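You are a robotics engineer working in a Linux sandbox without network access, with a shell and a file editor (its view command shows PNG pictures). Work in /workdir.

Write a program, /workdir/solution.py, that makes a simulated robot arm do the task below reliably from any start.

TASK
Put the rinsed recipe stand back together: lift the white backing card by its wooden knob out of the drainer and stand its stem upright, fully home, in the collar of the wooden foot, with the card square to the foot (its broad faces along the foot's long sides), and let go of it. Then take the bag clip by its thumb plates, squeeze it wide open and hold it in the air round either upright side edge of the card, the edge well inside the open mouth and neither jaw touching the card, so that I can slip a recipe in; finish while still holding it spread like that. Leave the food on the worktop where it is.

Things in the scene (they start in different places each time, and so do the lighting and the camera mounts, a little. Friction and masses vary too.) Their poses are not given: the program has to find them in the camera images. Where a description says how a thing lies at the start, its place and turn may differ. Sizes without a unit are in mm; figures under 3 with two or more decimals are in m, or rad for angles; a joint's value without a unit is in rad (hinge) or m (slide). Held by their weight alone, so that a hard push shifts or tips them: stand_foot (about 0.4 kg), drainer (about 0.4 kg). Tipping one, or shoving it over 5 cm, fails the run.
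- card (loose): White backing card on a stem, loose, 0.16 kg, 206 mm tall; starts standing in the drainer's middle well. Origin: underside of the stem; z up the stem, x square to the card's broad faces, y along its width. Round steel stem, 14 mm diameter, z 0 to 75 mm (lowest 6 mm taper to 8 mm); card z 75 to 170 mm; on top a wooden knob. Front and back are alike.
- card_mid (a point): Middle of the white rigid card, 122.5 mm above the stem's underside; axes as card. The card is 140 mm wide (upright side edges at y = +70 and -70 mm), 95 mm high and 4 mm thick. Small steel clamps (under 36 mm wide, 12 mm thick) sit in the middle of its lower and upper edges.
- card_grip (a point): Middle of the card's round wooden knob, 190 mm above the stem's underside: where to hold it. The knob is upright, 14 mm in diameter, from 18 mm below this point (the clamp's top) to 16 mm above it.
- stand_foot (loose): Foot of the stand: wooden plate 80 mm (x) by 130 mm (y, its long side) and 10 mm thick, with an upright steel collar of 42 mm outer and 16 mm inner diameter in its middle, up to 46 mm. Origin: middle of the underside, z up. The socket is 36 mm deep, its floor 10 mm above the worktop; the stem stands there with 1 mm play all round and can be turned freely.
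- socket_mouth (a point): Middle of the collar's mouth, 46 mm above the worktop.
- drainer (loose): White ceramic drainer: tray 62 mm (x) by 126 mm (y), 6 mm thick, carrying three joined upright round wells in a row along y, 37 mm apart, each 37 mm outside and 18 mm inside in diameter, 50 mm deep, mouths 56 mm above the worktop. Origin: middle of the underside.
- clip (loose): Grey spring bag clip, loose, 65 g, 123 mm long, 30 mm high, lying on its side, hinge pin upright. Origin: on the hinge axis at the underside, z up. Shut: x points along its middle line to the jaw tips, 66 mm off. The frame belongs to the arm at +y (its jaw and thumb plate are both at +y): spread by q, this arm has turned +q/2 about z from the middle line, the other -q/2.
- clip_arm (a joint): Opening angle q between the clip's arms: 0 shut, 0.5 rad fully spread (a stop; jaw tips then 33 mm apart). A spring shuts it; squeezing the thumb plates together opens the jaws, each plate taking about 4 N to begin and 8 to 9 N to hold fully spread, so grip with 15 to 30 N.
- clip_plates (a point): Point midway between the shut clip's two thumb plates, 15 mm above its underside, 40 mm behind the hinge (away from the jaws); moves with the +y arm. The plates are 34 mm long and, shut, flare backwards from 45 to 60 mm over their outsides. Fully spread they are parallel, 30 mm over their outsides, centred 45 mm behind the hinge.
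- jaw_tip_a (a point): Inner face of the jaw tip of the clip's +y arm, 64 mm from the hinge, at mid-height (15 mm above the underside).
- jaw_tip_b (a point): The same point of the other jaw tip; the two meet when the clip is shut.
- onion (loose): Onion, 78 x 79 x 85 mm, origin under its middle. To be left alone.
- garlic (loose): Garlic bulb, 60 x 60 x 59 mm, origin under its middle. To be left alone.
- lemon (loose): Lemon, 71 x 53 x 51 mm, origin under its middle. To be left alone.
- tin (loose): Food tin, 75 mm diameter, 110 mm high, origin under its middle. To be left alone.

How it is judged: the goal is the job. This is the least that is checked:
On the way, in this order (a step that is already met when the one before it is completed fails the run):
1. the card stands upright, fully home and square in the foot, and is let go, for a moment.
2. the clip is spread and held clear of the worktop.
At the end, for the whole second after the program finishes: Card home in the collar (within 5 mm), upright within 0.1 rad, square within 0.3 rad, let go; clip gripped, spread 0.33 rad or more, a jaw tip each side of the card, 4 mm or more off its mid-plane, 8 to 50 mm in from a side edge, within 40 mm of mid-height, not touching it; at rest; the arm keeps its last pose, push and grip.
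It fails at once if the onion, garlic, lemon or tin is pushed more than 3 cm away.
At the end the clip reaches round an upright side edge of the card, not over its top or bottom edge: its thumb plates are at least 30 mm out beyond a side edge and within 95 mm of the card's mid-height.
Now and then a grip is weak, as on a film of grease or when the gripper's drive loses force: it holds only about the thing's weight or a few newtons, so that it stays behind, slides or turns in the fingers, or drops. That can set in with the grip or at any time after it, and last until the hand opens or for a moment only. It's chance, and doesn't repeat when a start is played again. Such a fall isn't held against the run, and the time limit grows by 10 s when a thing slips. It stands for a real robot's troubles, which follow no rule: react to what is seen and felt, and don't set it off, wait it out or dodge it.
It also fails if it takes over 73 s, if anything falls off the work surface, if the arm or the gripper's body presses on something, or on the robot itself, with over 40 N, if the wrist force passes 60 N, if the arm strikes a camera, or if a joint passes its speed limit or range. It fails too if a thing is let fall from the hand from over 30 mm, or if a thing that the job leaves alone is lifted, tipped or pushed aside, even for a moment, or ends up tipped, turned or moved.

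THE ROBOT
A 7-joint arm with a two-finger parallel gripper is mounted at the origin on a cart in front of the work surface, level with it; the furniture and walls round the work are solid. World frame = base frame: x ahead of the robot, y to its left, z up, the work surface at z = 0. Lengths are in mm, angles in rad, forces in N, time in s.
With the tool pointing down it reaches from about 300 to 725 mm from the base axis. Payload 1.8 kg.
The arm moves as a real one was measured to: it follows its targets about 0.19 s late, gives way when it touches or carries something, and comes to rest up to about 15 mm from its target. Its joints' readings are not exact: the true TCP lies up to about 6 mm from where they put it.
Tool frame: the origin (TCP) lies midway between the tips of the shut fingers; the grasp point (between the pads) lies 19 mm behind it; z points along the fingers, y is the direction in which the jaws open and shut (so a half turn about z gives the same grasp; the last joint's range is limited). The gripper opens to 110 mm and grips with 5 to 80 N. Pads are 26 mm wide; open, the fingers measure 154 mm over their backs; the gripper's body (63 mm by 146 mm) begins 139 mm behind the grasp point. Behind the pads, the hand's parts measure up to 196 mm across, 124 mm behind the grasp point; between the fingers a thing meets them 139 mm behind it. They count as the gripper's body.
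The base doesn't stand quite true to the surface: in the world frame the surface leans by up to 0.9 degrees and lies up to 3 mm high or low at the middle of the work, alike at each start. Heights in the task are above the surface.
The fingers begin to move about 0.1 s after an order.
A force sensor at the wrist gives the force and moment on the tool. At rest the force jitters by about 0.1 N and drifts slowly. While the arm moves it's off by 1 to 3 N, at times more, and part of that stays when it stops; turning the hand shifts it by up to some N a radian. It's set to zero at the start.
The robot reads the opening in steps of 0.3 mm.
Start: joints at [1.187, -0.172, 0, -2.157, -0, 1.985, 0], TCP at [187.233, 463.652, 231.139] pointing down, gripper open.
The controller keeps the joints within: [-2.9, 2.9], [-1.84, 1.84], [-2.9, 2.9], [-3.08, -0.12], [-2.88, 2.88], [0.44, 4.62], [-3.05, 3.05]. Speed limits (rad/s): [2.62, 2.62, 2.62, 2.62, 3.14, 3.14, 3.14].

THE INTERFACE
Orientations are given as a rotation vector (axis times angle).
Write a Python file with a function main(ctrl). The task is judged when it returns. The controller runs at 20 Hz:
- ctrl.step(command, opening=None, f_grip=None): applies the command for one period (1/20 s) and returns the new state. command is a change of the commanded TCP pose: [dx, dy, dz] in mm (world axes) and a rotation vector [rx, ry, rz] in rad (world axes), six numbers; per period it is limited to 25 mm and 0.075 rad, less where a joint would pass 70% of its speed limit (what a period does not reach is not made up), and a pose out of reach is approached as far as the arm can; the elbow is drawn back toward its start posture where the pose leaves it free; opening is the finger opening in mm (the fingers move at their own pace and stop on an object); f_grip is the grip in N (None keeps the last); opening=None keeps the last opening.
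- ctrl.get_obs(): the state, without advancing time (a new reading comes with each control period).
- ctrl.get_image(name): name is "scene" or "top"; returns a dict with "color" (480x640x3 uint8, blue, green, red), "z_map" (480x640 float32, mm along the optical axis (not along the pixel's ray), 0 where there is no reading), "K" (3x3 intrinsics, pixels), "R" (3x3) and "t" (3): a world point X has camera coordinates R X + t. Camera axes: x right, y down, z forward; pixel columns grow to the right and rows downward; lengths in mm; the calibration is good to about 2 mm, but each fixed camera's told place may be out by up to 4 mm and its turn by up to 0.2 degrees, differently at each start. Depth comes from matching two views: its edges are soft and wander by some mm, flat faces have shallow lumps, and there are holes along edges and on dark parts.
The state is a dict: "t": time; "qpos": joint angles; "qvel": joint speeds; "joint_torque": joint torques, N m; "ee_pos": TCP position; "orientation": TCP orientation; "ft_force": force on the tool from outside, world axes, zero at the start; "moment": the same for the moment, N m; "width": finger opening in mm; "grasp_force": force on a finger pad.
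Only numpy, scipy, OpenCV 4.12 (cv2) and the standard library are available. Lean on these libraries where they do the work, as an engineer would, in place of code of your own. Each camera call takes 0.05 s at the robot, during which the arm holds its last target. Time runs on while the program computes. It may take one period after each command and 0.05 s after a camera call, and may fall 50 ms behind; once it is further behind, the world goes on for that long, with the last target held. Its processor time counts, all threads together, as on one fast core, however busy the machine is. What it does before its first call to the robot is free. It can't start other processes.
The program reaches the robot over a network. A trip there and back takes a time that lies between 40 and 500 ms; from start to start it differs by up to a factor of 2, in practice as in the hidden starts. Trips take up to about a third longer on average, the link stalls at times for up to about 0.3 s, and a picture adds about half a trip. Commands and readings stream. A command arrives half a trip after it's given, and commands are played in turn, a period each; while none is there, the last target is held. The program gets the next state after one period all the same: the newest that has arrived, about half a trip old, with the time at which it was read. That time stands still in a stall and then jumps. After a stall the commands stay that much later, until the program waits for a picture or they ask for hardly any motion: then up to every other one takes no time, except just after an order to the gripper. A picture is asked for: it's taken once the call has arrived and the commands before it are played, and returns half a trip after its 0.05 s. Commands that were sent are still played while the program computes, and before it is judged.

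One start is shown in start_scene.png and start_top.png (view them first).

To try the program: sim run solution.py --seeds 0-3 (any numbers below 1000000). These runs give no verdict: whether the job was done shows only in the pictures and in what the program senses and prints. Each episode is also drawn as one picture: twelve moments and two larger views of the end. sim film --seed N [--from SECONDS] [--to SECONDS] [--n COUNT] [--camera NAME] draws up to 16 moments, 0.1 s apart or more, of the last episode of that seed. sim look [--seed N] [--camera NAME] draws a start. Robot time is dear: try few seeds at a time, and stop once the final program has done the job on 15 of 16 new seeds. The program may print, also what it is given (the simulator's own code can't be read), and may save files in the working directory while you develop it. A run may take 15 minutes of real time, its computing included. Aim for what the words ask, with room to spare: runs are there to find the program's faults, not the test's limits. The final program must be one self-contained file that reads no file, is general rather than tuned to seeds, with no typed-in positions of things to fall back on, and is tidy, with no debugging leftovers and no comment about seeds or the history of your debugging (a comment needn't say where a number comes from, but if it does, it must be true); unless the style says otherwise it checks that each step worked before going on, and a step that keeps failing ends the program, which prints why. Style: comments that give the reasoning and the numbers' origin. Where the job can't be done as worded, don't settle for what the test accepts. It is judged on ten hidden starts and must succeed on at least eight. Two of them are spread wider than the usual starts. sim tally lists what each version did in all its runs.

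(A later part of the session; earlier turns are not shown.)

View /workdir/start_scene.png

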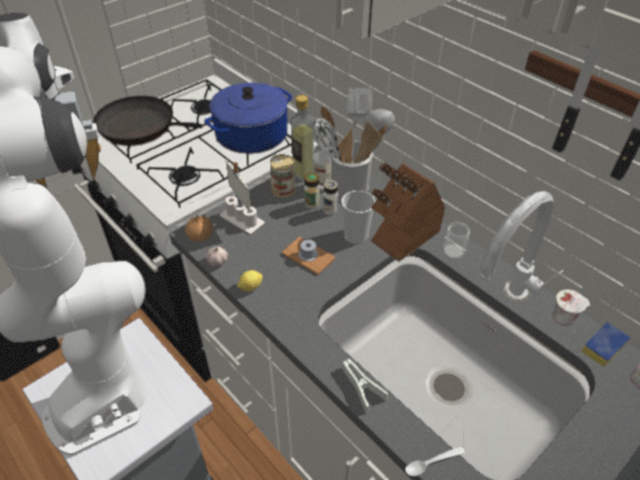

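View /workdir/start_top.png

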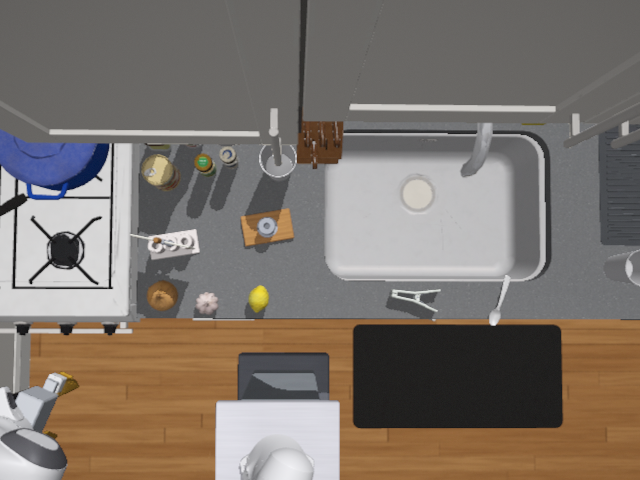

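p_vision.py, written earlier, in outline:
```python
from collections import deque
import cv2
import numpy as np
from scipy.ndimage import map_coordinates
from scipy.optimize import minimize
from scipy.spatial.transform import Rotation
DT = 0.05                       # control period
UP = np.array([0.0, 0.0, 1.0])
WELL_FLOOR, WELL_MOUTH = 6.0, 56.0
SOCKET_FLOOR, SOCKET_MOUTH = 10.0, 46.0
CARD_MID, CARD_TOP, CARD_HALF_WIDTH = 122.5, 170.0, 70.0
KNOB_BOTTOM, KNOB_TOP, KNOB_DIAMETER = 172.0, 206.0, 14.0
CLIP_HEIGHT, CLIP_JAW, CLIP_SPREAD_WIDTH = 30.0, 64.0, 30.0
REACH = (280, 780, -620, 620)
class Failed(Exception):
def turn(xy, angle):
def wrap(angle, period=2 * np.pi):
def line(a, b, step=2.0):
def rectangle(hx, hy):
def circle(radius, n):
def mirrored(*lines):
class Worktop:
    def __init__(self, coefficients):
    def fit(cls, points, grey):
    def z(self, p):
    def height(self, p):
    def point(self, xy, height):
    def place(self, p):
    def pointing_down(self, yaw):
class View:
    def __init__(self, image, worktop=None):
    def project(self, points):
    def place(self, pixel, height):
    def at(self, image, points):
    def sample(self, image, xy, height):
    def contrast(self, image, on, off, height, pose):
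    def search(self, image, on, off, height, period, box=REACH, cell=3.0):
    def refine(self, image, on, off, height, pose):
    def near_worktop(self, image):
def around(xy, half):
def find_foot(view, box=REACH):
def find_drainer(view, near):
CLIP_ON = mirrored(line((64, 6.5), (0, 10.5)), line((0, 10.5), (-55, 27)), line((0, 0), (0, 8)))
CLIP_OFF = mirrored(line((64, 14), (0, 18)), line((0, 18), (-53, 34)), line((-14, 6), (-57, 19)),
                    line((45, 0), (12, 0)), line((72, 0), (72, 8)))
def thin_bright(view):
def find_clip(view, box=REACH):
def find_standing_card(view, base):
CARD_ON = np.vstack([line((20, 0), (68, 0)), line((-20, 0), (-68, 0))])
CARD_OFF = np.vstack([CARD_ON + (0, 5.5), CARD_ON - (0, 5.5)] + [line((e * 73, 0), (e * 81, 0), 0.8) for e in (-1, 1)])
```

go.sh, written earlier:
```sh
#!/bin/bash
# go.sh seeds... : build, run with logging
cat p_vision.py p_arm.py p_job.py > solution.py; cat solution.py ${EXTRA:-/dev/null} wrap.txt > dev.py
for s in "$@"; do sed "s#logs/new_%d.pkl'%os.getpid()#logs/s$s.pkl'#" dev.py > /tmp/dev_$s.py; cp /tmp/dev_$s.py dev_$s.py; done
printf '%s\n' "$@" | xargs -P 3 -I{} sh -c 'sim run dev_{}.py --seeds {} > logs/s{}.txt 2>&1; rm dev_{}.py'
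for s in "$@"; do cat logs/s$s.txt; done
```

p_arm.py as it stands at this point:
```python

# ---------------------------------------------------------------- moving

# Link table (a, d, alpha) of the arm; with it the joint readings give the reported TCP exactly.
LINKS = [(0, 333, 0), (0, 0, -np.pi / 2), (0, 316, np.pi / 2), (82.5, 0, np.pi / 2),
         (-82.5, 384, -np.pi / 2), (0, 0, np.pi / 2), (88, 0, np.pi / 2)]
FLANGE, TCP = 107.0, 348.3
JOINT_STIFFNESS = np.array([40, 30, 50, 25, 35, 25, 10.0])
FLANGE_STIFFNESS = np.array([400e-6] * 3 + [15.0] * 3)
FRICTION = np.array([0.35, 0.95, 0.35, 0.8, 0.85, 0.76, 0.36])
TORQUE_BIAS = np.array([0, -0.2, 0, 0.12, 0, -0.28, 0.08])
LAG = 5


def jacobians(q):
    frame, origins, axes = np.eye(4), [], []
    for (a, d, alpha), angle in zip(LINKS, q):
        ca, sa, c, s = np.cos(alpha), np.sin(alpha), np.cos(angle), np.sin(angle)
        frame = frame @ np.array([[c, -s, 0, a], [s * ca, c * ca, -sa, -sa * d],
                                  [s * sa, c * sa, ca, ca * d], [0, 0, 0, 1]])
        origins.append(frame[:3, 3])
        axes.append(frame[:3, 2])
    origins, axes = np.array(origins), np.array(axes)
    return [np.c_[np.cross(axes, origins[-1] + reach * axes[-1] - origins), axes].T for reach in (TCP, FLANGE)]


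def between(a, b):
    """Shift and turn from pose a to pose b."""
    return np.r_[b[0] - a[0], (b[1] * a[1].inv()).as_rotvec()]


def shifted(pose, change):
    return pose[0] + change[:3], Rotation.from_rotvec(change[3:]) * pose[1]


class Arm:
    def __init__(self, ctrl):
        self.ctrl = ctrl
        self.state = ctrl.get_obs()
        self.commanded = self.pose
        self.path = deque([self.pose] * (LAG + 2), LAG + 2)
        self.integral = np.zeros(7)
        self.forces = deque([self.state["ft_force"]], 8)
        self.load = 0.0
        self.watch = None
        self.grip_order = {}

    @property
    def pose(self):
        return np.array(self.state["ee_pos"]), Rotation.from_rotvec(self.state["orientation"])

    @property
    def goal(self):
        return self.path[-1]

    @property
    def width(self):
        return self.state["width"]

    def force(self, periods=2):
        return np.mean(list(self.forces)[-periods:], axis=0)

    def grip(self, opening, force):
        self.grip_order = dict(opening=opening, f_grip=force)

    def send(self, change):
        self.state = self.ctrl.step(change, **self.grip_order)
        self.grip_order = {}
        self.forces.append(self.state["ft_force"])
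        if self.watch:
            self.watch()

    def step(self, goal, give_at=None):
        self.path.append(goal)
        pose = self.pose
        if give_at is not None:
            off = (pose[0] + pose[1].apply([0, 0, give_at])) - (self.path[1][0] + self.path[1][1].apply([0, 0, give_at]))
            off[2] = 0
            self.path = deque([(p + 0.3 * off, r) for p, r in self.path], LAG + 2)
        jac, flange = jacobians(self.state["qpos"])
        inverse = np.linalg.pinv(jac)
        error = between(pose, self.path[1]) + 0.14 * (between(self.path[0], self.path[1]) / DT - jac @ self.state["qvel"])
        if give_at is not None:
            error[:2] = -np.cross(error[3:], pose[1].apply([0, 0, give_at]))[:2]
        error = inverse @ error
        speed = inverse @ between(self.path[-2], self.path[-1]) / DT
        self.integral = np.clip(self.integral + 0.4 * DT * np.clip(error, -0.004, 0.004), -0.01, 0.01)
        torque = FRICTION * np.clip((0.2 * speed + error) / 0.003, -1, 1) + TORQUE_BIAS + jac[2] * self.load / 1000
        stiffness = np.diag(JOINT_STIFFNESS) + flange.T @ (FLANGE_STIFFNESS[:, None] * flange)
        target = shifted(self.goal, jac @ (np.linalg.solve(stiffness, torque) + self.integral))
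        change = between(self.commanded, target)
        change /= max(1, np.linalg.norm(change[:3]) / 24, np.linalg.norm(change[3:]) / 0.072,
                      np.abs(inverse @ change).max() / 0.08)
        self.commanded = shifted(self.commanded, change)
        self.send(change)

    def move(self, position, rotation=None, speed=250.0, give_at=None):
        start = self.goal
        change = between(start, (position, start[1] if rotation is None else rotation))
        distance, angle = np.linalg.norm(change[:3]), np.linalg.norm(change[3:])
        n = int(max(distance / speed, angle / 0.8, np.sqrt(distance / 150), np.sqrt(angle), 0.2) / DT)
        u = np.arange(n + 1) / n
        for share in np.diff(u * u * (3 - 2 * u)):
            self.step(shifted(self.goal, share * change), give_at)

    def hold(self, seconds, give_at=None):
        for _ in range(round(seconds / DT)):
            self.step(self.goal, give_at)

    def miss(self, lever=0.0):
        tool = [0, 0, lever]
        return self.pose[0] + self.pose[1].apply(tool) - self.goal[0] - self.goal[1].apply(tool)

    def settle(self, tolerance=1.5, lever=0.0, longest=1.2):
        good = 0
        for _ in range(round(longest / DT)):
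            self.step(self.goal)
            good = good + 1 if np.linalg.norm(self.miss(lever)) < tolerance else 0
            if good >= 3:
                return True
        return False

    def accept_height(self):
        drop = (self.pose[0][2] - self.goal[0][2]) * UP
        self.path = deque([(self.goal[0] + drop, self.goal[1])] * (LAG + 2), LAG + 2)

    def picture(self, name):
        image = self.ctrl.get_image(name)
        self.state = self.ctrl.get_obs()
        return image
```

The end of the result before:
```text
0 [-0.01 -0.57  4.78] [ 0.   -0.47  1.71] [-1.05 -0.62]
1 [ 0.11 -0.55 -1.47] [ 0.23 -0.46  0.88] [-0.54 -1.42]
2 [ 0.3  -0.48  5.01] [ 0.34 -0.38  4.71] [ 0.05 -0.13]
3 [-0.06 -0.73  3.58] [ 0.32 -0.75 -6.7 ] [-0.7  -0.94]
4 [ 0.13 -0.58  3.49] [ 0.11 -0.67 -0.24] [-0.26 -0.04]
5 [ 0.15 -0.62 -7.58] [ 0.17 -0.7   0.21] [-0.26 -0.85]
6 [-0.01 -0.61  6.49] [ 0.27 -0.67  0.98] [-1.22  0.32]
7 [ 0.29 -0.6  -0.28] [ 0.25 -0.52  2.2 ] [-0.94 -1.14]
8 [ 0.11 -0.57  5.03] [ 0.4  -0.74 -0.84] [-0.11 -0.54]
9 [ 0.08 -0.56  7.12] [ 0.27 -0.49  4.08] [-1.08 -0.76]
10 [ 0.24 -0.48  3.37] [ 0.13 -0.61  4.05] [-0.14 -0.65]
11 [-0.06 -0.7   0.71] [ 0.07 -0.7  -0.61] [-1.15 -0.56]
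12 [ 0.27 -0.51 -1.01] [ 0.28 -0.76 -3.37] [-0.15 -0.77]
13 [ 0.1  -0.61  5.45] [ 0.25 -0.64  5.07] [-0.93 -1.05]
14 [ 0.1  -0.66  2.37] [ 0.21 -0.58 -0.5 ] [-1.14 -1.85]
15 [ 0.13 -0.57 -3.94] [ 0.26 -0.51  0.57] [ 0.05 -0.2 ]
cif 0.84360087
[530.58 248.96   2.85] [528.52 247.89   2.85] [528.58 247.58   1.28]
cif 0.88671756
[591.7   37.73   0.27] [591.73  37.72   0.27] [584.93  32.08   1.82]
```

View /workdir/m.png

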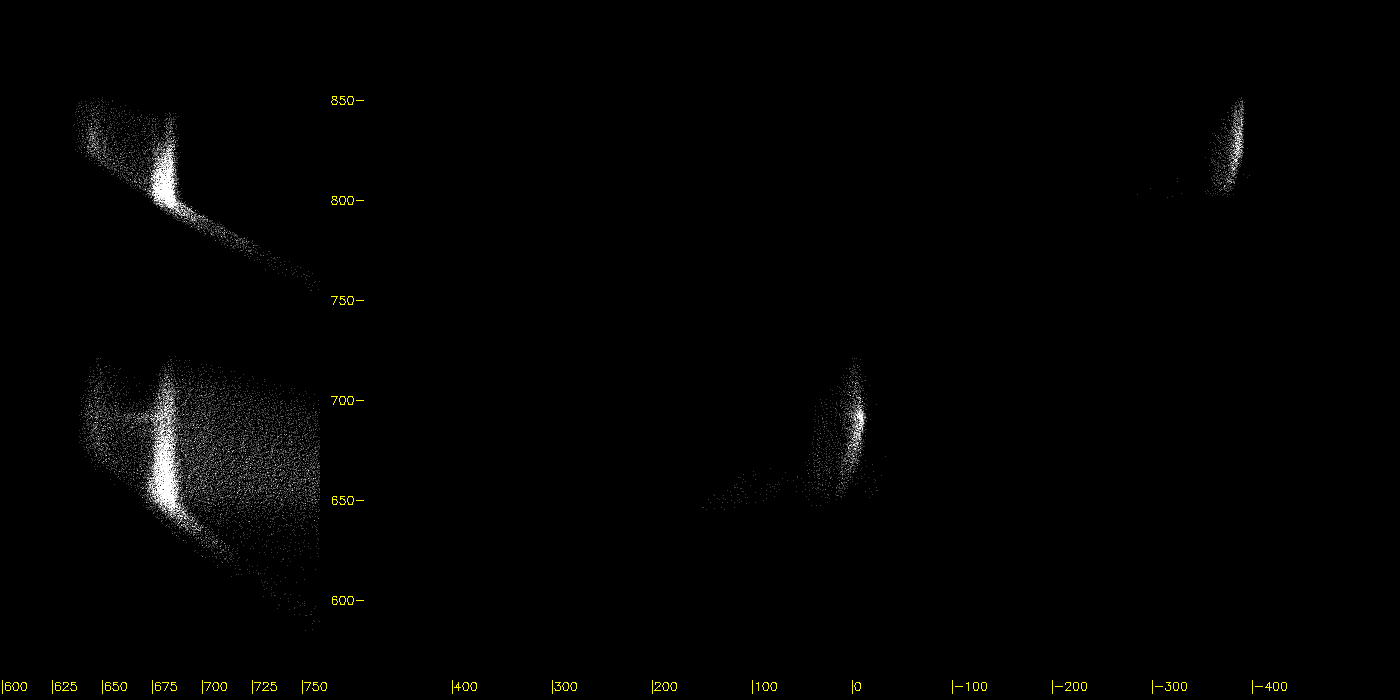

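```bash
cd /workdir; mkdir -p looks; for s in $(seq 100 219); do echo $s; done | xargs -P 1 -I{} sh -c 'f=$(sim look --seed {} --camera top | cut -d" " -f2); mv $f looks/{}.png'; python3 - <<'E'
from p_vision import *
import pickle
np.set_printoptions(suppress=True,precision=1,linewidth=160)
L,IM,k,f=pickle.load(open('e1.pkl','rb'));v=View(IM[0][0]);o=IM[0][2]
p=v.cloud.reshape(-1,3)-o['ee_pos'];q=p[np.hypot(p[:,0],p[:,1])<25];print('cap',np.percentile(q[:,2],[20,50,80]))
for z in (440,420,400,380,340,300):
    q=p[(abs(p[:,2]-z)<10)&(np.hypot(p[:,0],p[:,1])<90)&(p[:,0]>0)]
    if len(q): print(z,np.percentile(q[:,0],99),np.percentile(q[:,1],[1,99]))
d=pickle.load(open('data/s0.pkl','rb'));ref=d['top'][0];v0=View(ref)
r=cv2.cvtColor(cv2.imread('pics/look_7.png'),6).astype('f4');m=np.zeros(r.shape,'u1');m[130:430,0:135]=1;m[130:285,330:]=1;m[315:430,130:]=1
out=[]
for s in range(100,220):
    im=cv2.imread('looks/%d.png'%s);w=np.eye(2,3,dtype='f4');g=cv2.cvtColor(im,6).astype('f4')
    w[:,2]=cv2.phaseCorrelate(r[130:430].copy(),g[130:430].copy())[0]
    try: _,w=cv2.findTransformECC(r,g,w,cv2.MOTION_EUCLIDEAN,(3,50,1e-4),m,9)
    except: continue
    im=cv2.warpAffine(im,w,(640,480),flags=cv2.WARP_INVERSE_MAP|1)
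    v=View(dict(ref,color=im),v0.worktop);v.height=np.where(v0.cloud[...,0]>370,0,-900.);v.height[:150]=500
    f=find_foot(v,(420,720,-150,400));c=find_clip(v,(350,520,-500,0))
    if f is None or c is None: print(s,'none');continue
    dr,_=v.search(v.grey,rectangle(27,59),rectangle(35,67),6,np.pi,(440,690,-70,320),3.)
    out.append(np.r_[s,f[:2],wrap(f[2],np.pi)*57.3,dr[:2],wrap(dr[2],np.pi)*57.3,c[:2],c[2]*57.3])
out=np.array(out);print(np.percentile(out,[0,2,10,50,90,98,100],axis=0));print(out[(out[:,1]>605)|(out[:,4]>605)|(out[:,1]<500)])
E
```

```text
cap [423.2 425.8 428.2]
440 6.423582619665231 [ 4.5 19.4]
420 30.290836647985543 [-28.9  36.6]
400 37.580594948766795 [-33.9  42.8]
380 39.83358078861055 [-36.1  45.2]
340 26.80173630618867 [-38.3  51.1]
300 48.37922165775118 [17.1 63.4]
[[ 100.   478.9  -42.4  -16.7  509.   -34.   -25.3  403.3 -338.4   59.1]
 [ 102.4  498.8  -27.5  -15.8  515.   -31.   -19.6  410.1 -323.3   65. ]
 [ 111.9  534.7   -6.8  -12.7  527.   -13.3  -13.8  414.4 -295.    74.6]
 [ 159.5  571.8  215.4    1.4  569.    71.     0.   429.1 -213.9   91.3]
 [ 207.1  615.1  273.4   13.2  623.3  269.3   17.2  441.  -146.4  112.1]
 [ 216.6  632.8  281.    16.1  636.9  282.9   17.2  445.1 -120.1  114.5]
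 [ 219.   647.4  292.3   17.1  653.   293.    17.2  451.8 -117.1  115.8]]
[[ 100.   616.3  248.4  -15.5  551.   -10.    11.5  437.6 -210.1  115.8]
 [ 101.   540.7   72.9    3.3  623.   230.    -8.1  420.  -148.3   85.6]
 [ 103.   605.9   16.5   12.4  530.   275.    11.5  432.2 -208.6   77.8]
 [ 109.   614.2  -26.    -5.6  629.   236.    -8.1  424.1 -184.5  113.8]
 [ 114.   613.6  -19.     7.   641.   173.   -13.8  411.5 -301.1  101.8]
 [ 117.   542.   292.3   -5.   620.     5.    -2.4  437.9 -139.4   98.1]
 [ 118.   551.8   37.7   -9.8  632.   284.    11.5  424.4 -261.5   79.4]
 [ 119.   606.4  230.1  -12.2  596.   -16.   -19.6  427.4 -218.8   78.4]
 [ 120.   607.   258.1    5.1  542.   -10.   -13.8  415.8 -241.2   98.8]
 [ 123.   495.4   53.1  -10.6  626.   200.    -8.1  426.4 -179.6  112.1]
 [ 127.   546.8  218.7   13.8  611.    29.    17.2  414.4 -192.3   88.2]
 [ 130.   614.9  -28.5   -3.5  560.   176.     0.   432.6 -181.9   77.1]
 [ 132.   619.3   83.4   13.2  545.   281.    11.5  441.9 -206.9  103.2]
 [ 134.   572.    -5.2    9.6  653.   200.     0.   419.5 -191.9   82.4]
 [ 136.   576.2  253.6   -4.4  626.    77.   -13.8  432.2 -197.7  101.3]
 [ 138.   588.1  275.6   15.1  632.    20.   -13.8  428.2 -179.7   92.5]
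 [ 143.   550.4  274.     5.   617.    83.    -8.1  433.7 -170.8   97.3]
 [ 147.   647.4    2.5    1.6  632.   224.     5.7  430.6 -312.5   76.9]
 [ 150.   556.8  240.7   -5.6  620.    26.   -13.8  433.2 -268.4   85.4]
 [ 155.   608.7  275.3    4.7  608.    92.    17.2  420.  -242.8  113.7]
 [ 158.   569.4   -2.8    3.6  611.   272.    11.5  427.5 -133.1   74.5]
 [ 163.   633.3  251.5   10.4  551.    35.   -13.8  424.3 -170.1   79.9]
 [ 166.   625.6   87.    -9.2  539.   260.    -8.1  437.5 -120.1   59.1]
 [ 167.   571.4  245.   -11.7  635.    71.    17.2  419.4 -267.7   86.1]
 [ 168.   535.4  194.2   10.6  623.    26.    -2.4  423.5 -224.3   80. ]
 [ 175.   484.9   61.6  -16.   626.   266.   -13.8  418.3 -117.1   89. ]
 [ 176.   632.   279.3   12.5  605.    56.    -8.1  412.  -150.2   92.8]
 [ 177.   644.4   -7.5    1.3  524.   188.    11.5  432.7 -172.7   78.5]
 [ 178.   545.9   -1.1    9.   620.   251.    11.5  445.2 -242.1  101.9]
 [ 182.   619.4    7.8   -6.8  533.   272.    -8.1  442.8 -128.    96.1]
 [ 184.   532.6  213.4    7.5  614.    32.    -2.4  411.2 -204.3   98.8]
 [ 190.   626.   233.7    5.3  620.    50.   -13.8  444.9 -196.1   69.7]
 [ 191.   593.5   47.8   -3.2  626.   281.     5.7  424.  -195.9   78.3]
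 [ 194.   614.4  249.4   -0.7  602.    11.    -8.1  429.7 -243.3   86.4]
 [ 195.   543.4  220.1   -6.7  617.   -19.     5.7  435.7 -180.1   94.8]
 [ 200.   595.   215.5  -11.2  614.   -16.   -13.8  441.9 -221.    71.3]
 [ 203.   571.8  271.7   -9.2  611.    98.     0.   428.1 -287.6   85. ]
 [ 206.   618.1  243.    -6.3  638.   -19.     5.7  413.8 -194.    91.8]
 [ 207.   606.4  231.7    2.9  572.    26.    -8.1  436.8 -294.8   64.6]
 [ 208.   626.8  227.3    1.6  557.    17.    17.2  417.8 -159.2   98.1]
 [ 210.   478.9  -20.     4.3  611.   212.     0.   442.7 -188.5  102.2]
 [ 211.   574.   231.4    4.9  614.    23.    -2.4  438.3 -229.7  103.7]
 [ 213.   585.6   57.    -3.6  611.   245.   -13.8  428.4 -228.2   76.6]
 [ 216.   610.1  271.9    3.2  551.    14.    -8.1  438.4 -120.    73.6]
 [ 217.   625.8  219.5    5.2  521.    71.    11.5  433.1 -300.9  105. ]]
```

```bash
cd /workdir; python3 - <<'E'
s=open('p_arm.py').read()
s=s[:s.index("class Arm:")]+'''class Arm:
    def __init__(self, ctrl):
        self.ctrl = ctrl
        self.state = ctrl.get_obs()
        self.lever = 0.0
        self.goal = self.commanded = self.pose
        self.path = deque([self.pose] * (LAG + 2), LAG + 2)
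        self.integral = np.zeros(7)
        self.wrenches = deque([np.r_[self.state["ft_force"], self.state["moment"]]], 8)
        self.zero = np.zeros(6)
        self.load = 0.0
        self.cupboard = None
        self.watch = None
        self.grip_order = {}

    @property
    def pose(self):
        return np.array(self.state["ee_pos"]), Rotation.from_rotvec(self.state["orientation"])

    @property
    def point(self):
        position, rotation = self.pose
        return position + rotation.apply([0, 0, self.lever])

    @property
    def width(self):
        return self.state["width"]

    def set_lever(self, lever):
        position, rotation = self.goal
        self.goal = position + self.path[-1][1].apply([0, 0, lever - self.lever]), rotation
        self.lever = lever

    def tare(self):
        self.zero = self.zero + self.wrench(4)

    def wrench(self, periods=2):
        return np.mean(list(self.wrenches)[-periods:], axis=0) - self.zero

    def side_force(self, periods=2):
        moment = self.wrench(periods)[3:]
        return np.array([-moment[1], moment[0], 0]) / ((SENSOR_TO_TCP + self.lever) / 1000)

    def grip(self, opening, force):
        self.grip_order = dict(opening=opening, f_grip=force)

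    def tcp_pose(self, goal):
        position, rotation = goal
        if self.cupboard:
            front, underside = self.cupboard
            tall = self.lever + WRIST_TOP
            share = np.clip((position[2] + tall - (underside - 40)) / 34, 0, 1)
            lean = share * max(0, position[0] + WRIST_RADIUS + 10 - front) / tall
            rotation = Rotation.from_rotvec([0, -lean, 0]) * rotation
        return position - rotation.apply([0, 0, self.lever]), rotation

    def step(self, shift=(0, 0, 0), twist=(0, 0, 0)):
        self.goal = shifted(self.goal, np.r_[shift, twist])
        self.path.append(self.tcp_pose(self.goal))
        jac, flange = jacobians(self.state["qpos"])
        inverse = np.linalg.pinv(jac)
        speed_error = between(self.path[0], self.path[1]) / DT - jac @ self.state["qvel"]
        error = inverse @ (between(self.pose, self.path[1]) + 0.14 * speed_error)
        speed = inverse @ between(self.path[-2], self.path[-1]) / DT
        self.integral = np.clip(self.integral + 0.4 * DT * np.clip(error, -0.004, 0.004), -0.01, 0.01)
        torque = FRICTION * np.clip((0.2 * speed + error) / 0.003, -1, 1) + TORQUE_BIAS + jac[2] * self.load / 1000
        stiffness = np.diag(JOINT_STIFFNESS) + flange.T @ (FLANGE_STIFFNESS[:, None] * flange)
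        target = shifted(self.path[-1], jac @ (np.linalg.solve(stiffness, torque) + self.integral))
        change = between(self.commanded, target)
        change /= max(1, np.linalg.norm(change[:3]) / 24, np.linalg.norm(change[3:]) / 0.072,
                      np.abs(inverse @ change).max() / 0.08)
        self.commanded = shifted(self.commanded, change)
        self.state = self.ctrl.step(change, **self.grip_order)
        self.grip_order = {}
        self.wrenches.append(np.r_[self.state["ft_force"], self.state["moment"]])
        if self.watch:
            self.watch()

    def give(self, ignore):
        force = self.side_force()
        size = np.linalg.norm(force)
        return force / (size + 1e-9) * np.clip(14 * (size - ignore), 0, 9) * DT

    def move(self, position, rotation=None, speed=250.0, ignore=np.inf):
        change = between(self.goal, (position, self.goal[1] if rotation is None else rotation))
        distance, angle = np.linalg.norm(change[:3]), np.linalg.norm(change[3:])
        n = int(max(distance / speed, angle / 0.9, np.sqrt(distance / 150), np.sqrt(angle), 0.2) / DT)
        u = np.arange(n + 1) / n
        for share in np.diff(u * u * (3 - 2 * u)):
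            self.step(share * change[:3] + self.give(ignore), share * change[3:])

    def hold(self, seconds, ignore=np.inf):
        for _ in range(round(seconds / DT)):
            self.step(self.give(ignore))

    def miss(self):
        return self.point - self.goal[0]

    def settle(self, tolerance=1.5, longest=1.2):
        good = 0
        for _ in range(round(longest / DT)):
            self.step()
            good = good + 1 if np.linalg.norm(self.miss()) < tolerance else 0
            if good >= 3:
                return True
        return False

    def stop_pressing(self):
        self.goal = self.goal[0] + self.miss()[2] * UP, self.goal[1]
        self.path.extend([self.tcp_pose(self.goal)] * (LAG + 2))

    def picture(self, name):
        image = self.ctrl.get_image(name)
        self.state = self.ctrl.get_obs()
        return image

'''
s=s.replace("LAG = 5","LAG = 5\nSENSOR_TO_TCP = 240.0\nWRIST_TOP, WRIST_RADIUS = 426.0, 44.0")
open('p_arm.py','w').write(s)
E
cat >> p_vision.py <<'E'

def find_cupboard(view):
    p = view.cloud.reshape(-1, 3)
    p = p[(p[:, 2] > 560) & (p[:, 2] < 730) & (p[:, 0] > 450) & (p[:, 0] < 800) & (np.abs(p[:, 1]) < 380)]
    if len(p) < 200:
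        return None
    front = np.partition(p[:, 0], 30)[30]
    return front, np.percentile(p[p[:, 0] < front + 45, 2], 2)

E
cat > p_job.py <<'E'

# ---------------------------------------------------------------- the job

np.set_printoptions(suppress=True)
def say(arm,*a): print('%.1f'%arm.state['t'],*[np.round(x,2) if isinstance(x,(np.ndarray,float)) else x for x in a])

def main(ctrl):
    arm = Arm(ctrl)
    top = View(arm.picture('top')); scene = View(arm.picture('scene'))
    abc=(top.worktop.abc+scene.worktop.abc)/2
    W=Worktop(abc); z=W.z(np.array([550,100.])); abc[2]+=np.clip(z,-3,3)-z; W=Worktop(abc)
    foot=find_foot(top); card=find_standing_card(top,WELL_FLOOR); dr=find_drainer(top,card); clip=find_clip(top)
    fs=scene.refine(np.clip(scene.wood, 0, 0.4), rectangle(38, 63), rectangle(42, 67), 6, foot)
    arm.cupboard=find_cupboard(scene)
    say(arm,'foot',foot,'card',card,'dr',dr,'clip',clip,'scene-top',(fs-foot)[:2],'cup',np.array(arm.cupboard))
    yaw=card[2]; R=W.pointing_down(yaw); k=card[:2]+.4*(fs-foot)[:2]
    arm.grip(60,5)
    arm.move(W.point(k,238),R,300); arm.settle(4)
    arm.move(W.point(k,179),speed=80); arm.settle(1.2)
    L=W.height(arm.pose[0])-WELL_FLOOR; arm.set_lever(L)
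    arm.grip(42,5); arm.hold(.25); arm.tare()
    for w in np.linspace(42,8,18): arm.grip(w,5); arm.hold(DT,.12)
    for f in (5,8,14,25,50):
        arm.grip(0,f); arm.hold(.2,.12)
        for i in range(20):
            if np.linalg.norm(arm.side_force())<.3: break
            arm.hold(DT,.12)
    say(arm,'gripped',arm.width,W.place(arm.point)-dr[:2],arm.wrench(4))
    arm.load=1.6
    arm.move(arm.goal[0]+20*W.normal,speed=60,ignore=.3); arm.hold(.4,.2)
    t0=W.place(arm.point); off=t0-dr[:2]; say(arm,'in well',off,arm.wrench(4))
    arm.move(W.point(t0,78),speed=100)
    tgt=foot[:2]+off
    arm.move(W.point(tgt,78),speed=200)
    arm.move(W.point(tgt,54)); arm.settle(1.2)
    arm.picture('scene')
    say(arm,'hover',arm.width,arm.miss(),arm.wrench(4))
    if arm.width<5: return
    pts=np.vstack([[0,0],circle(6,6),circle(11.5,12)])
    for d in pts:
        if d.any():
            arm.move(W.point(tgt+d,51)); arm.settle(1.2,.8)
        else: arm.tare()
        while True:
            h=W.height(arm.point)
            arm.step(-1.2*W.normal+arm.give(.25 if h<45 else np.inf))
            if arm.wrench()[2]>5 or W.height(arm.goal[0])<-15: break
        h=W.height(arm.point); say(arm,'stop',d,h,W.place(arm.point)-tgt,arm.wrench())
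        arm.stop_pressing()
        if h<20: break
        arm.move(arm.goal[0]+5*UP)
    else: return
    dy=wrap(foot[2]+np.pi/2-yaw,np.pi); yaw+=dy
    arm.move(arm.goal[0],W.pointing_down(yaw),ignore=.4); arm.hold(.4,.4)
    off=W.place(arm.point)-foot[:2]
    say(arm,'turned',dy,off,arm.wrench())
    arm.load=0
    for w in np.linspace(10,24,8): arm.grip(w,10); arm.hold(DT)
    arm.grip(60,20); arm.hold(.3); arm.set_lever(0)
    arm.move(arm.goal[0]+55*UP,speed=120)
    g=clip[:2]+turn([-43,0],clip[2])+off*[1,0]; Rc=W.pointing_down(clip[2])
    arm.grip(84,25)
    arm.move(W.point(g,235),Rc,speed=300)
    top=View(arm.picture('top'),top.worktop); f2=find_foot(top,around(foot,90)); c2=find_card_in_foot(top,f2);  d2=find_drainer(top,dr)
    say(arm,'card-foot',c2-f2,'foot moved',f2-foot,'dr moved',d2-dr)
    off=off+foot[:2]-f2[:2]
    arm.move(W.point(g,45)); arm.settle(2); arm.move(W.point(g,14),speed=60); arm.hold(.3); arm.tare()
    while arm.wrench()[2]<3 and W.height(arm.goal[0])>-15: arm.step(-1.0*UP)
    hz=W.height(arm.pose[0]); say(arm,'touch',hz)
    arm.stop_pressing(); arm.move(W.point(g,hz+3)); arm.settle(1.5)
    arm.tare()
    for w in np.linspace(70,20,16): arm.grip(w,25); arm.hold(DT)
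    arm.hold(.3); say(arm,'clip',arm.width,arm.state['grasp_force'])
    arm.load=.65
    H=SOCKET_FLOOR+CARD_MID-12+hz
    arm.move(W.point(g,H),speed=150); arm.hold(.4);say(arm,'lifted',arm.width,arm.wrench(4));arm.picture('scene')
    cy=c2[2]; u=turn([1,0],cy); n=turn([0,1],cy)
    c=f2[:2]+(c2-f2)[:2]*CARD_MID/CARD_TOP+n*(off@n)
    arm.move(W.point(c-u*(70+105+22),H),W.pointing_down(cy),speed=200); arm.settle(2); arm.picture('scene')
    arm.move(W.point(c-u*(70+105-28),H),speed=60); arm.settle(1.5); arm.picture('scene')
    say(arm,'end',arm.width,arm.miss(),arm.wrench(4))
E
time ./go.sh 2 3 4 5 6 7
```

```text
seed 2: ran (29.22 s, 0.39 s of it while the program computed)
  peaks (forces smoothed over 0.04 s; joint_speed as a share of its limit): {'wrist_N': 6.31, 'joint_speed': 0.4}
  printed:
    0.2 foot [599.1  249.48   2.9 ] card [586.79  81.39   1.29] dr [586.74  81.52   2.94] clip [ 435.56 -240.47    1.99] scene-top [-6.95  2.05] cup [647.24 642.47]
    7.0 gripped 10.51 [ 0.54 -0.75] [-0.04 -0.18 -1.4  -0.01 -0.03 -0.  ]
    7.8 in well [ 2.46 -0.17] [-0.13 -0.24 -1.8  -0.   -0.02 -0.01]
    11.1 hover 10.51 [-0.8  -1.4   0.04] [-0.18 -0.31 -2.23  0.01  0.03 -0.01]
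    13.5 stop [0. 0.] 9.0 [1.62 0.21] [-0.83  0.18  5.14  0.05  0.31 -0.  ]
    14.1 turned 0.04 [2.24 0.37] [ 0.21  0.01  0.58 -0.   -0.09  0.  ]
    cif 0.827044
    17.4 card-foot [-0.22 -1.22 -1.56] foot moved [-0.01  0.03 -0.  ] dr moved [-0.04 -0.22  0.  ]
    21.0 touch 0.67
    22.7 clip 28.91 23.71
    23.9 lifted 28.91 [-0.2  -0.04 -0.09 -0.01  0.03  0.  ]
    27.9 end 28.91 [ 0.43 -1.29 -0.04] [ 0.06 -0.76 -0.66  0.02 -0.02 -0.01]
seed 2 drawn, picture: /workdir/pics/film_26_2.png
1 run
seed 3: ran (36.6 s, 0.41 s of it while the program computed)
  peaks (forces smoothed over 0.04 s; joint_speed as a share of its limit): {'wrist_N': 6.88, 'joint_speed': 0.27}
  printed:
    0.3 foot [533.9  -24.85   0.05] card [561.07 192.75   1.29] dr [561.78 193.68   2.93] clip [ 421.04 -158.34    1.59] scene-top [4.38 7.05] cup [649.04 641.3 ]
    7.4 gripped 10.51 [3.85 0.23] [ 0.36 -0.3  -1.57 -0.06 -0.08 -0.  ]
    8.2 in well [6.44 1.03] [ 0.11 -0.51 -1.27 -0.04  0.02 -0.  ]
    11.3 hover 10.51 [ 0.68 -1.74  0.14] [ 0.36 -0.05 -2.08  0.01  0.01 -0.  ]
    12.2 stop [0. 0.] 44.83 [ 1.94 -1.21] [-0.85 -0.09  5.42 -0.01  0.47  0.01]
    14.0 stop [6. 0.] 45.83 [ 8.13 -0.84] [-0.85  0.01  5.07  0.02  0.37 -0.  ]
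    15.7 stop [3.  5.2] 45.91 [4.11 4.13] [-0.05 -0.15  6.4  -0.01  0.27 -0.  ]
    17.2 stop [-3.   5.2] 45.87 [-1.96  4.4 ] [-0.18  0.05  5.72 -0.    0.27 -0.  ]
    19.1 stop [-6.  0.] 45.33 [-4.91 -0.75] [-0.81 -0.01  5.81  0.03  0.48  0.  ]
    22.1 stop [-3.  -5.2] 9.85 [-1.93 -5.44] [-0.47  0.32  5.85  0.11  0.24  0.  ]
    23.0 turned 0.33 [ 3.69 -4.23] [ 0.41  0.11  0.72  0.02 -0.18 -0.  ]
    cif 0.9597726
    25.6 card-foot [-1.31 -0.62  1.57] foot moved [-0.01 -0.07  0.  ] dr moved [0.03 0.17 0.  ]
    29.1 touch 2.29
    30.6 clip 27.74 24.98
    31.9 lifted 27.74 [ 0.2  -0.35 -0.63 -0.05 -0.01 -0.  ]
    35.3 end 27.74 [-0.18  1.07  0.38] [ 0.19 -0.27 -1.05 -0.05 -0.03 -0.  ]
seed 3 drawn, picture: /workdir/pics/film_24_3.png
1 run
seed 4: ran (29.17 s, 0.38 s of it while the program computed)
  peaks (forces smoothed over 0.04 s; joint_speed as a share of its limit): {'wrist_N': 6.79, 'joint_speed': 0.44}
  printed:
    0.2 foot [567.25 242.45   2.89] card [563.63 -23.23   1.29] dr [563.89 -23.19   2.93] clip [ 429.81 -140.11    1.99] scene-top [-0.74  1.78] cup [645.43 639.14]
    7.8 gripped 10.51 [ 7.68 -1.56] [ 0.    0.03 -1.26  0.01 -0.02 -0.  ]
    8.5 in well [ 8.79 -2.07] [-0.49  0.24 -1.19  0.01  0.01 -0.01]
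    12.0 hover 10.51 [-0.79 -1.29 -0.22] [-0.07  0.03 -1.47  0.03 -0.02  0.  ]
    14.4 stop [0. 0.] 9.64 [2.05 3.14] [-0.79 -0.04  5.   -0.03  0.37 -0.01]
    15.0 turned 0.03 [8.56 0.56] [ 0.58 -0.01  0.15  0.05 -0.23  0.  ]
    cif 0.7315138
    18.1 card-foot [ 0.33  1.2  -1.59] foot moved [-0.04  0.05  0.  ] dr moved [-0.   -0.06  0.  ]
    21.7 touch -0.14
    23.2 clip 28.32 24.57
    24.5 lifted 28.32 [-0.17 -0.18 -0.96 -0.02  0.02 -0.  ]
    27.8 end 28.32 [ 0.57 -1.26 -0.1 ] [-1.67  0.19 -1.01  0.04  0.05 -0.  ]
seed 4 drawn, picture: /workdir/pics/film_25_4.png
1 run
seed 5: ran (34.72 s, 0.39 s of it while the program computed)
  peaks (forces smoothed over 0.04 s; joint_speed as a share of its limit): {'wrist_N': 6.76, 'joint_speed': 0.25}
  printed:
    0.2 foot [569.35 -12.24   3.01] card [544.11 284.38   1.29] dr [544.37 285.23   2.92] clip [ 426.19 -210.26    1.51] scene-top [0.68 0.14] cup [647.57 641.89]
    6.6 gripped 10.51 [ 4.17 -1.62] [ 0.37  0.11 -1.47  0.03 -0.12 -0.  ]
    7.3 in well [ 5.7  -0.82] [-0.36 -0.01 -1.28  0.   -0.01  0.  ]
    10.5 hover 10.51 [ 0.63  0.26 -0.29] [ 0.17  0.11 -1.76  0.   -0.02  0.  ]
    11.4 stop [0. 0.] 44.77 [1.96 0.29] [-0.83  0.02  5.17 -0.02  0.47 -0.  ]
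    12.9 stop [6. 0.] 45.49 [7.4  0.69] [-0.86  0.05  6.39 -0.01  0.33 -0.01]
    14.5 stop [3.  5.2] 45.52 [4.15 5.68] [-0.49 -0.11  5.23  0.02  0.28 -0.  ]
    16.1 stop [-3.   5.2] 45.41 [-1.41  5.18] [-1.06  0.17  5.11  0.03  0.44 -0.01]
    17.8 stop [-6.  0.] 45.25 [-4.77  0.23] [-1.09  0.08  5.56  0.    0.54  0.  ]
    20.7 stop [-3.  -5.2] 9.37 [-0.67 -4.57] [-0.71 -0.01  5.24  0.09  0.36  0.  ]
    21.5 turned 0.15 [ 3.13 -4.79] [ 0.69 -0.14  0.2  -0.03 -0.38 -0.  ]
    cif 0.91250604
    24.2 card-foot [-0.05  0.4  -1.59] foot moved [-0.05  0.03  0.  ] dr moved [0.04 0.15 0.  ]
    27.6 touch 4.38
    29.1 clip 27.74 24.97
    30.4 lifted 27.74 [-0.29  0.23 -0.37 -0.01  0.05 -0.01]
    33.4 end 27.74 [-0.13  0.88 -0.05] [ 0.32 -0.1  -0.82 -0.03 -0.01  0.01]
seed 5 drawn, picture: /workdir/pics/film_27_5.png
1 run
seed 6: ran (29.19 s, 0.46 s of it while the program computed)
  peaks (forces smoothed over 0.04 s; joint_speed as a share of its limit): {'wrist_N': 6.65, 'joint_speed': 0.31}
  printed:
    0.2 foot [583.78 253.11   3.07] card [582.28   7.34   1.02] dr [583.51   7.02   3.08] clip [ 431.29 -167.48    1.31] scene-top [1.77 5.52] cup [647.89 644.52]
    7.1 gripped 10.51 [2.16 0.63] [ 0.13  0.15 -1.14 -0.09 -0.09 -0.  ]
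    7.9 in well [4.   0.44] [ 0.23  0.24 -1.26 -0.02 -0.04  0.  ]
    11.3 hover 10.51 [-0.59 -2.2  -0.16] [-0.14  0.09 -1.6   0.01 -0.02 -0.01]
    13.5 stop [0. 0.] 9.58 [2.51 0.97] [-0.75 -0.12  6.07 -0.01  0.25  0.  ]
    14.5 turned 0.48 [5.5  1.38] [-1.11  0.44  0.67 -0.09  0.04 -0.02]
    cif 0.76832587
    17.9 card-foot [-0.46 -2.15 -1.58] foot moved [ 0.02 -0.    0.  ] dr moved [0.07 0.05 0.  ]
    21.5 touch -1.33
    23.0 clip 28.32 24.34
    24.3 lifted 28.32 [-0.05 -0.47 -0.46 -0.04  0.04 -0.  ]
    27.9 end 28.32 [-0.02 -1.87 -0.23] [-0.28 -0.16 -1.19 -0.03  0.01 -0.  ]
seed 6 drawn, picture: /workdir/pics/film_28_6.png
1 run
seed 7: ran (28.66 s, 0.45 s of it while the program computed)
  peaks (forces smoothed over 0.04 s; joint_speed as a share of its limit): {'wrist_N': 6.57, 'joint_speed': 0.43}
  printed:
    0.3 foot [572.84  60.44   2.98] card [591.54 277.97   1.45] dr [592.48 279.1    0.12] clip [ 428.43 -228.03    2.02] scene-top [-5.14 -2.04] cup [647.62 641.3 ]
    7.6 gripped 10.51 [ 1.55 -3.89] [ 0.35  0.14 -1.48 -0.01 -0.07  0.  ]
    8.3 in well [ 4.41 -2.93] [ 0.1  -0.36 -1.44 -0.03  0.03 -0.  ]
    11.8 hover 10.51 [1.35 0.89 0.67] [ 0.49 -0.33 -1.75 -0.05  0.   -0.  ]
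    13.9 stop [0. 0.] 10.41 [-0.57 -1.78] [-1.29 -0.02  5.72 -0.04  0.36  0.  ]
    14.5 turned -0.05 [ 2.19 -5.3 ] [-0.42  0.02  0.26  0.02 -0.03 -0.  ]
    cif 0.8896607
    17.6 card-foot [-0.4  -1.58 -1.57] foot moved [ 0.   -0.04 -0.  ] dr moved [-0.03 -0.03 -0.  ]
    21.2 touch 1.64
    22.7 clip 28.32 24.59
    24.0 lifted 28.32 [-0.11  0.03 -0.19 -0.02 -0.02  0.  ]
    27.3 end 28.32 [ 0.62  0.03 -0.29] [ 1.09 -0.92 -0.69 -0.02 -0.03  0.  ]
seed 7 drawn, picture: /workdir/pics/film_29_7.png
1 run

real	2m41.704s
user	0m0.313s
sys	0m0.061s
```

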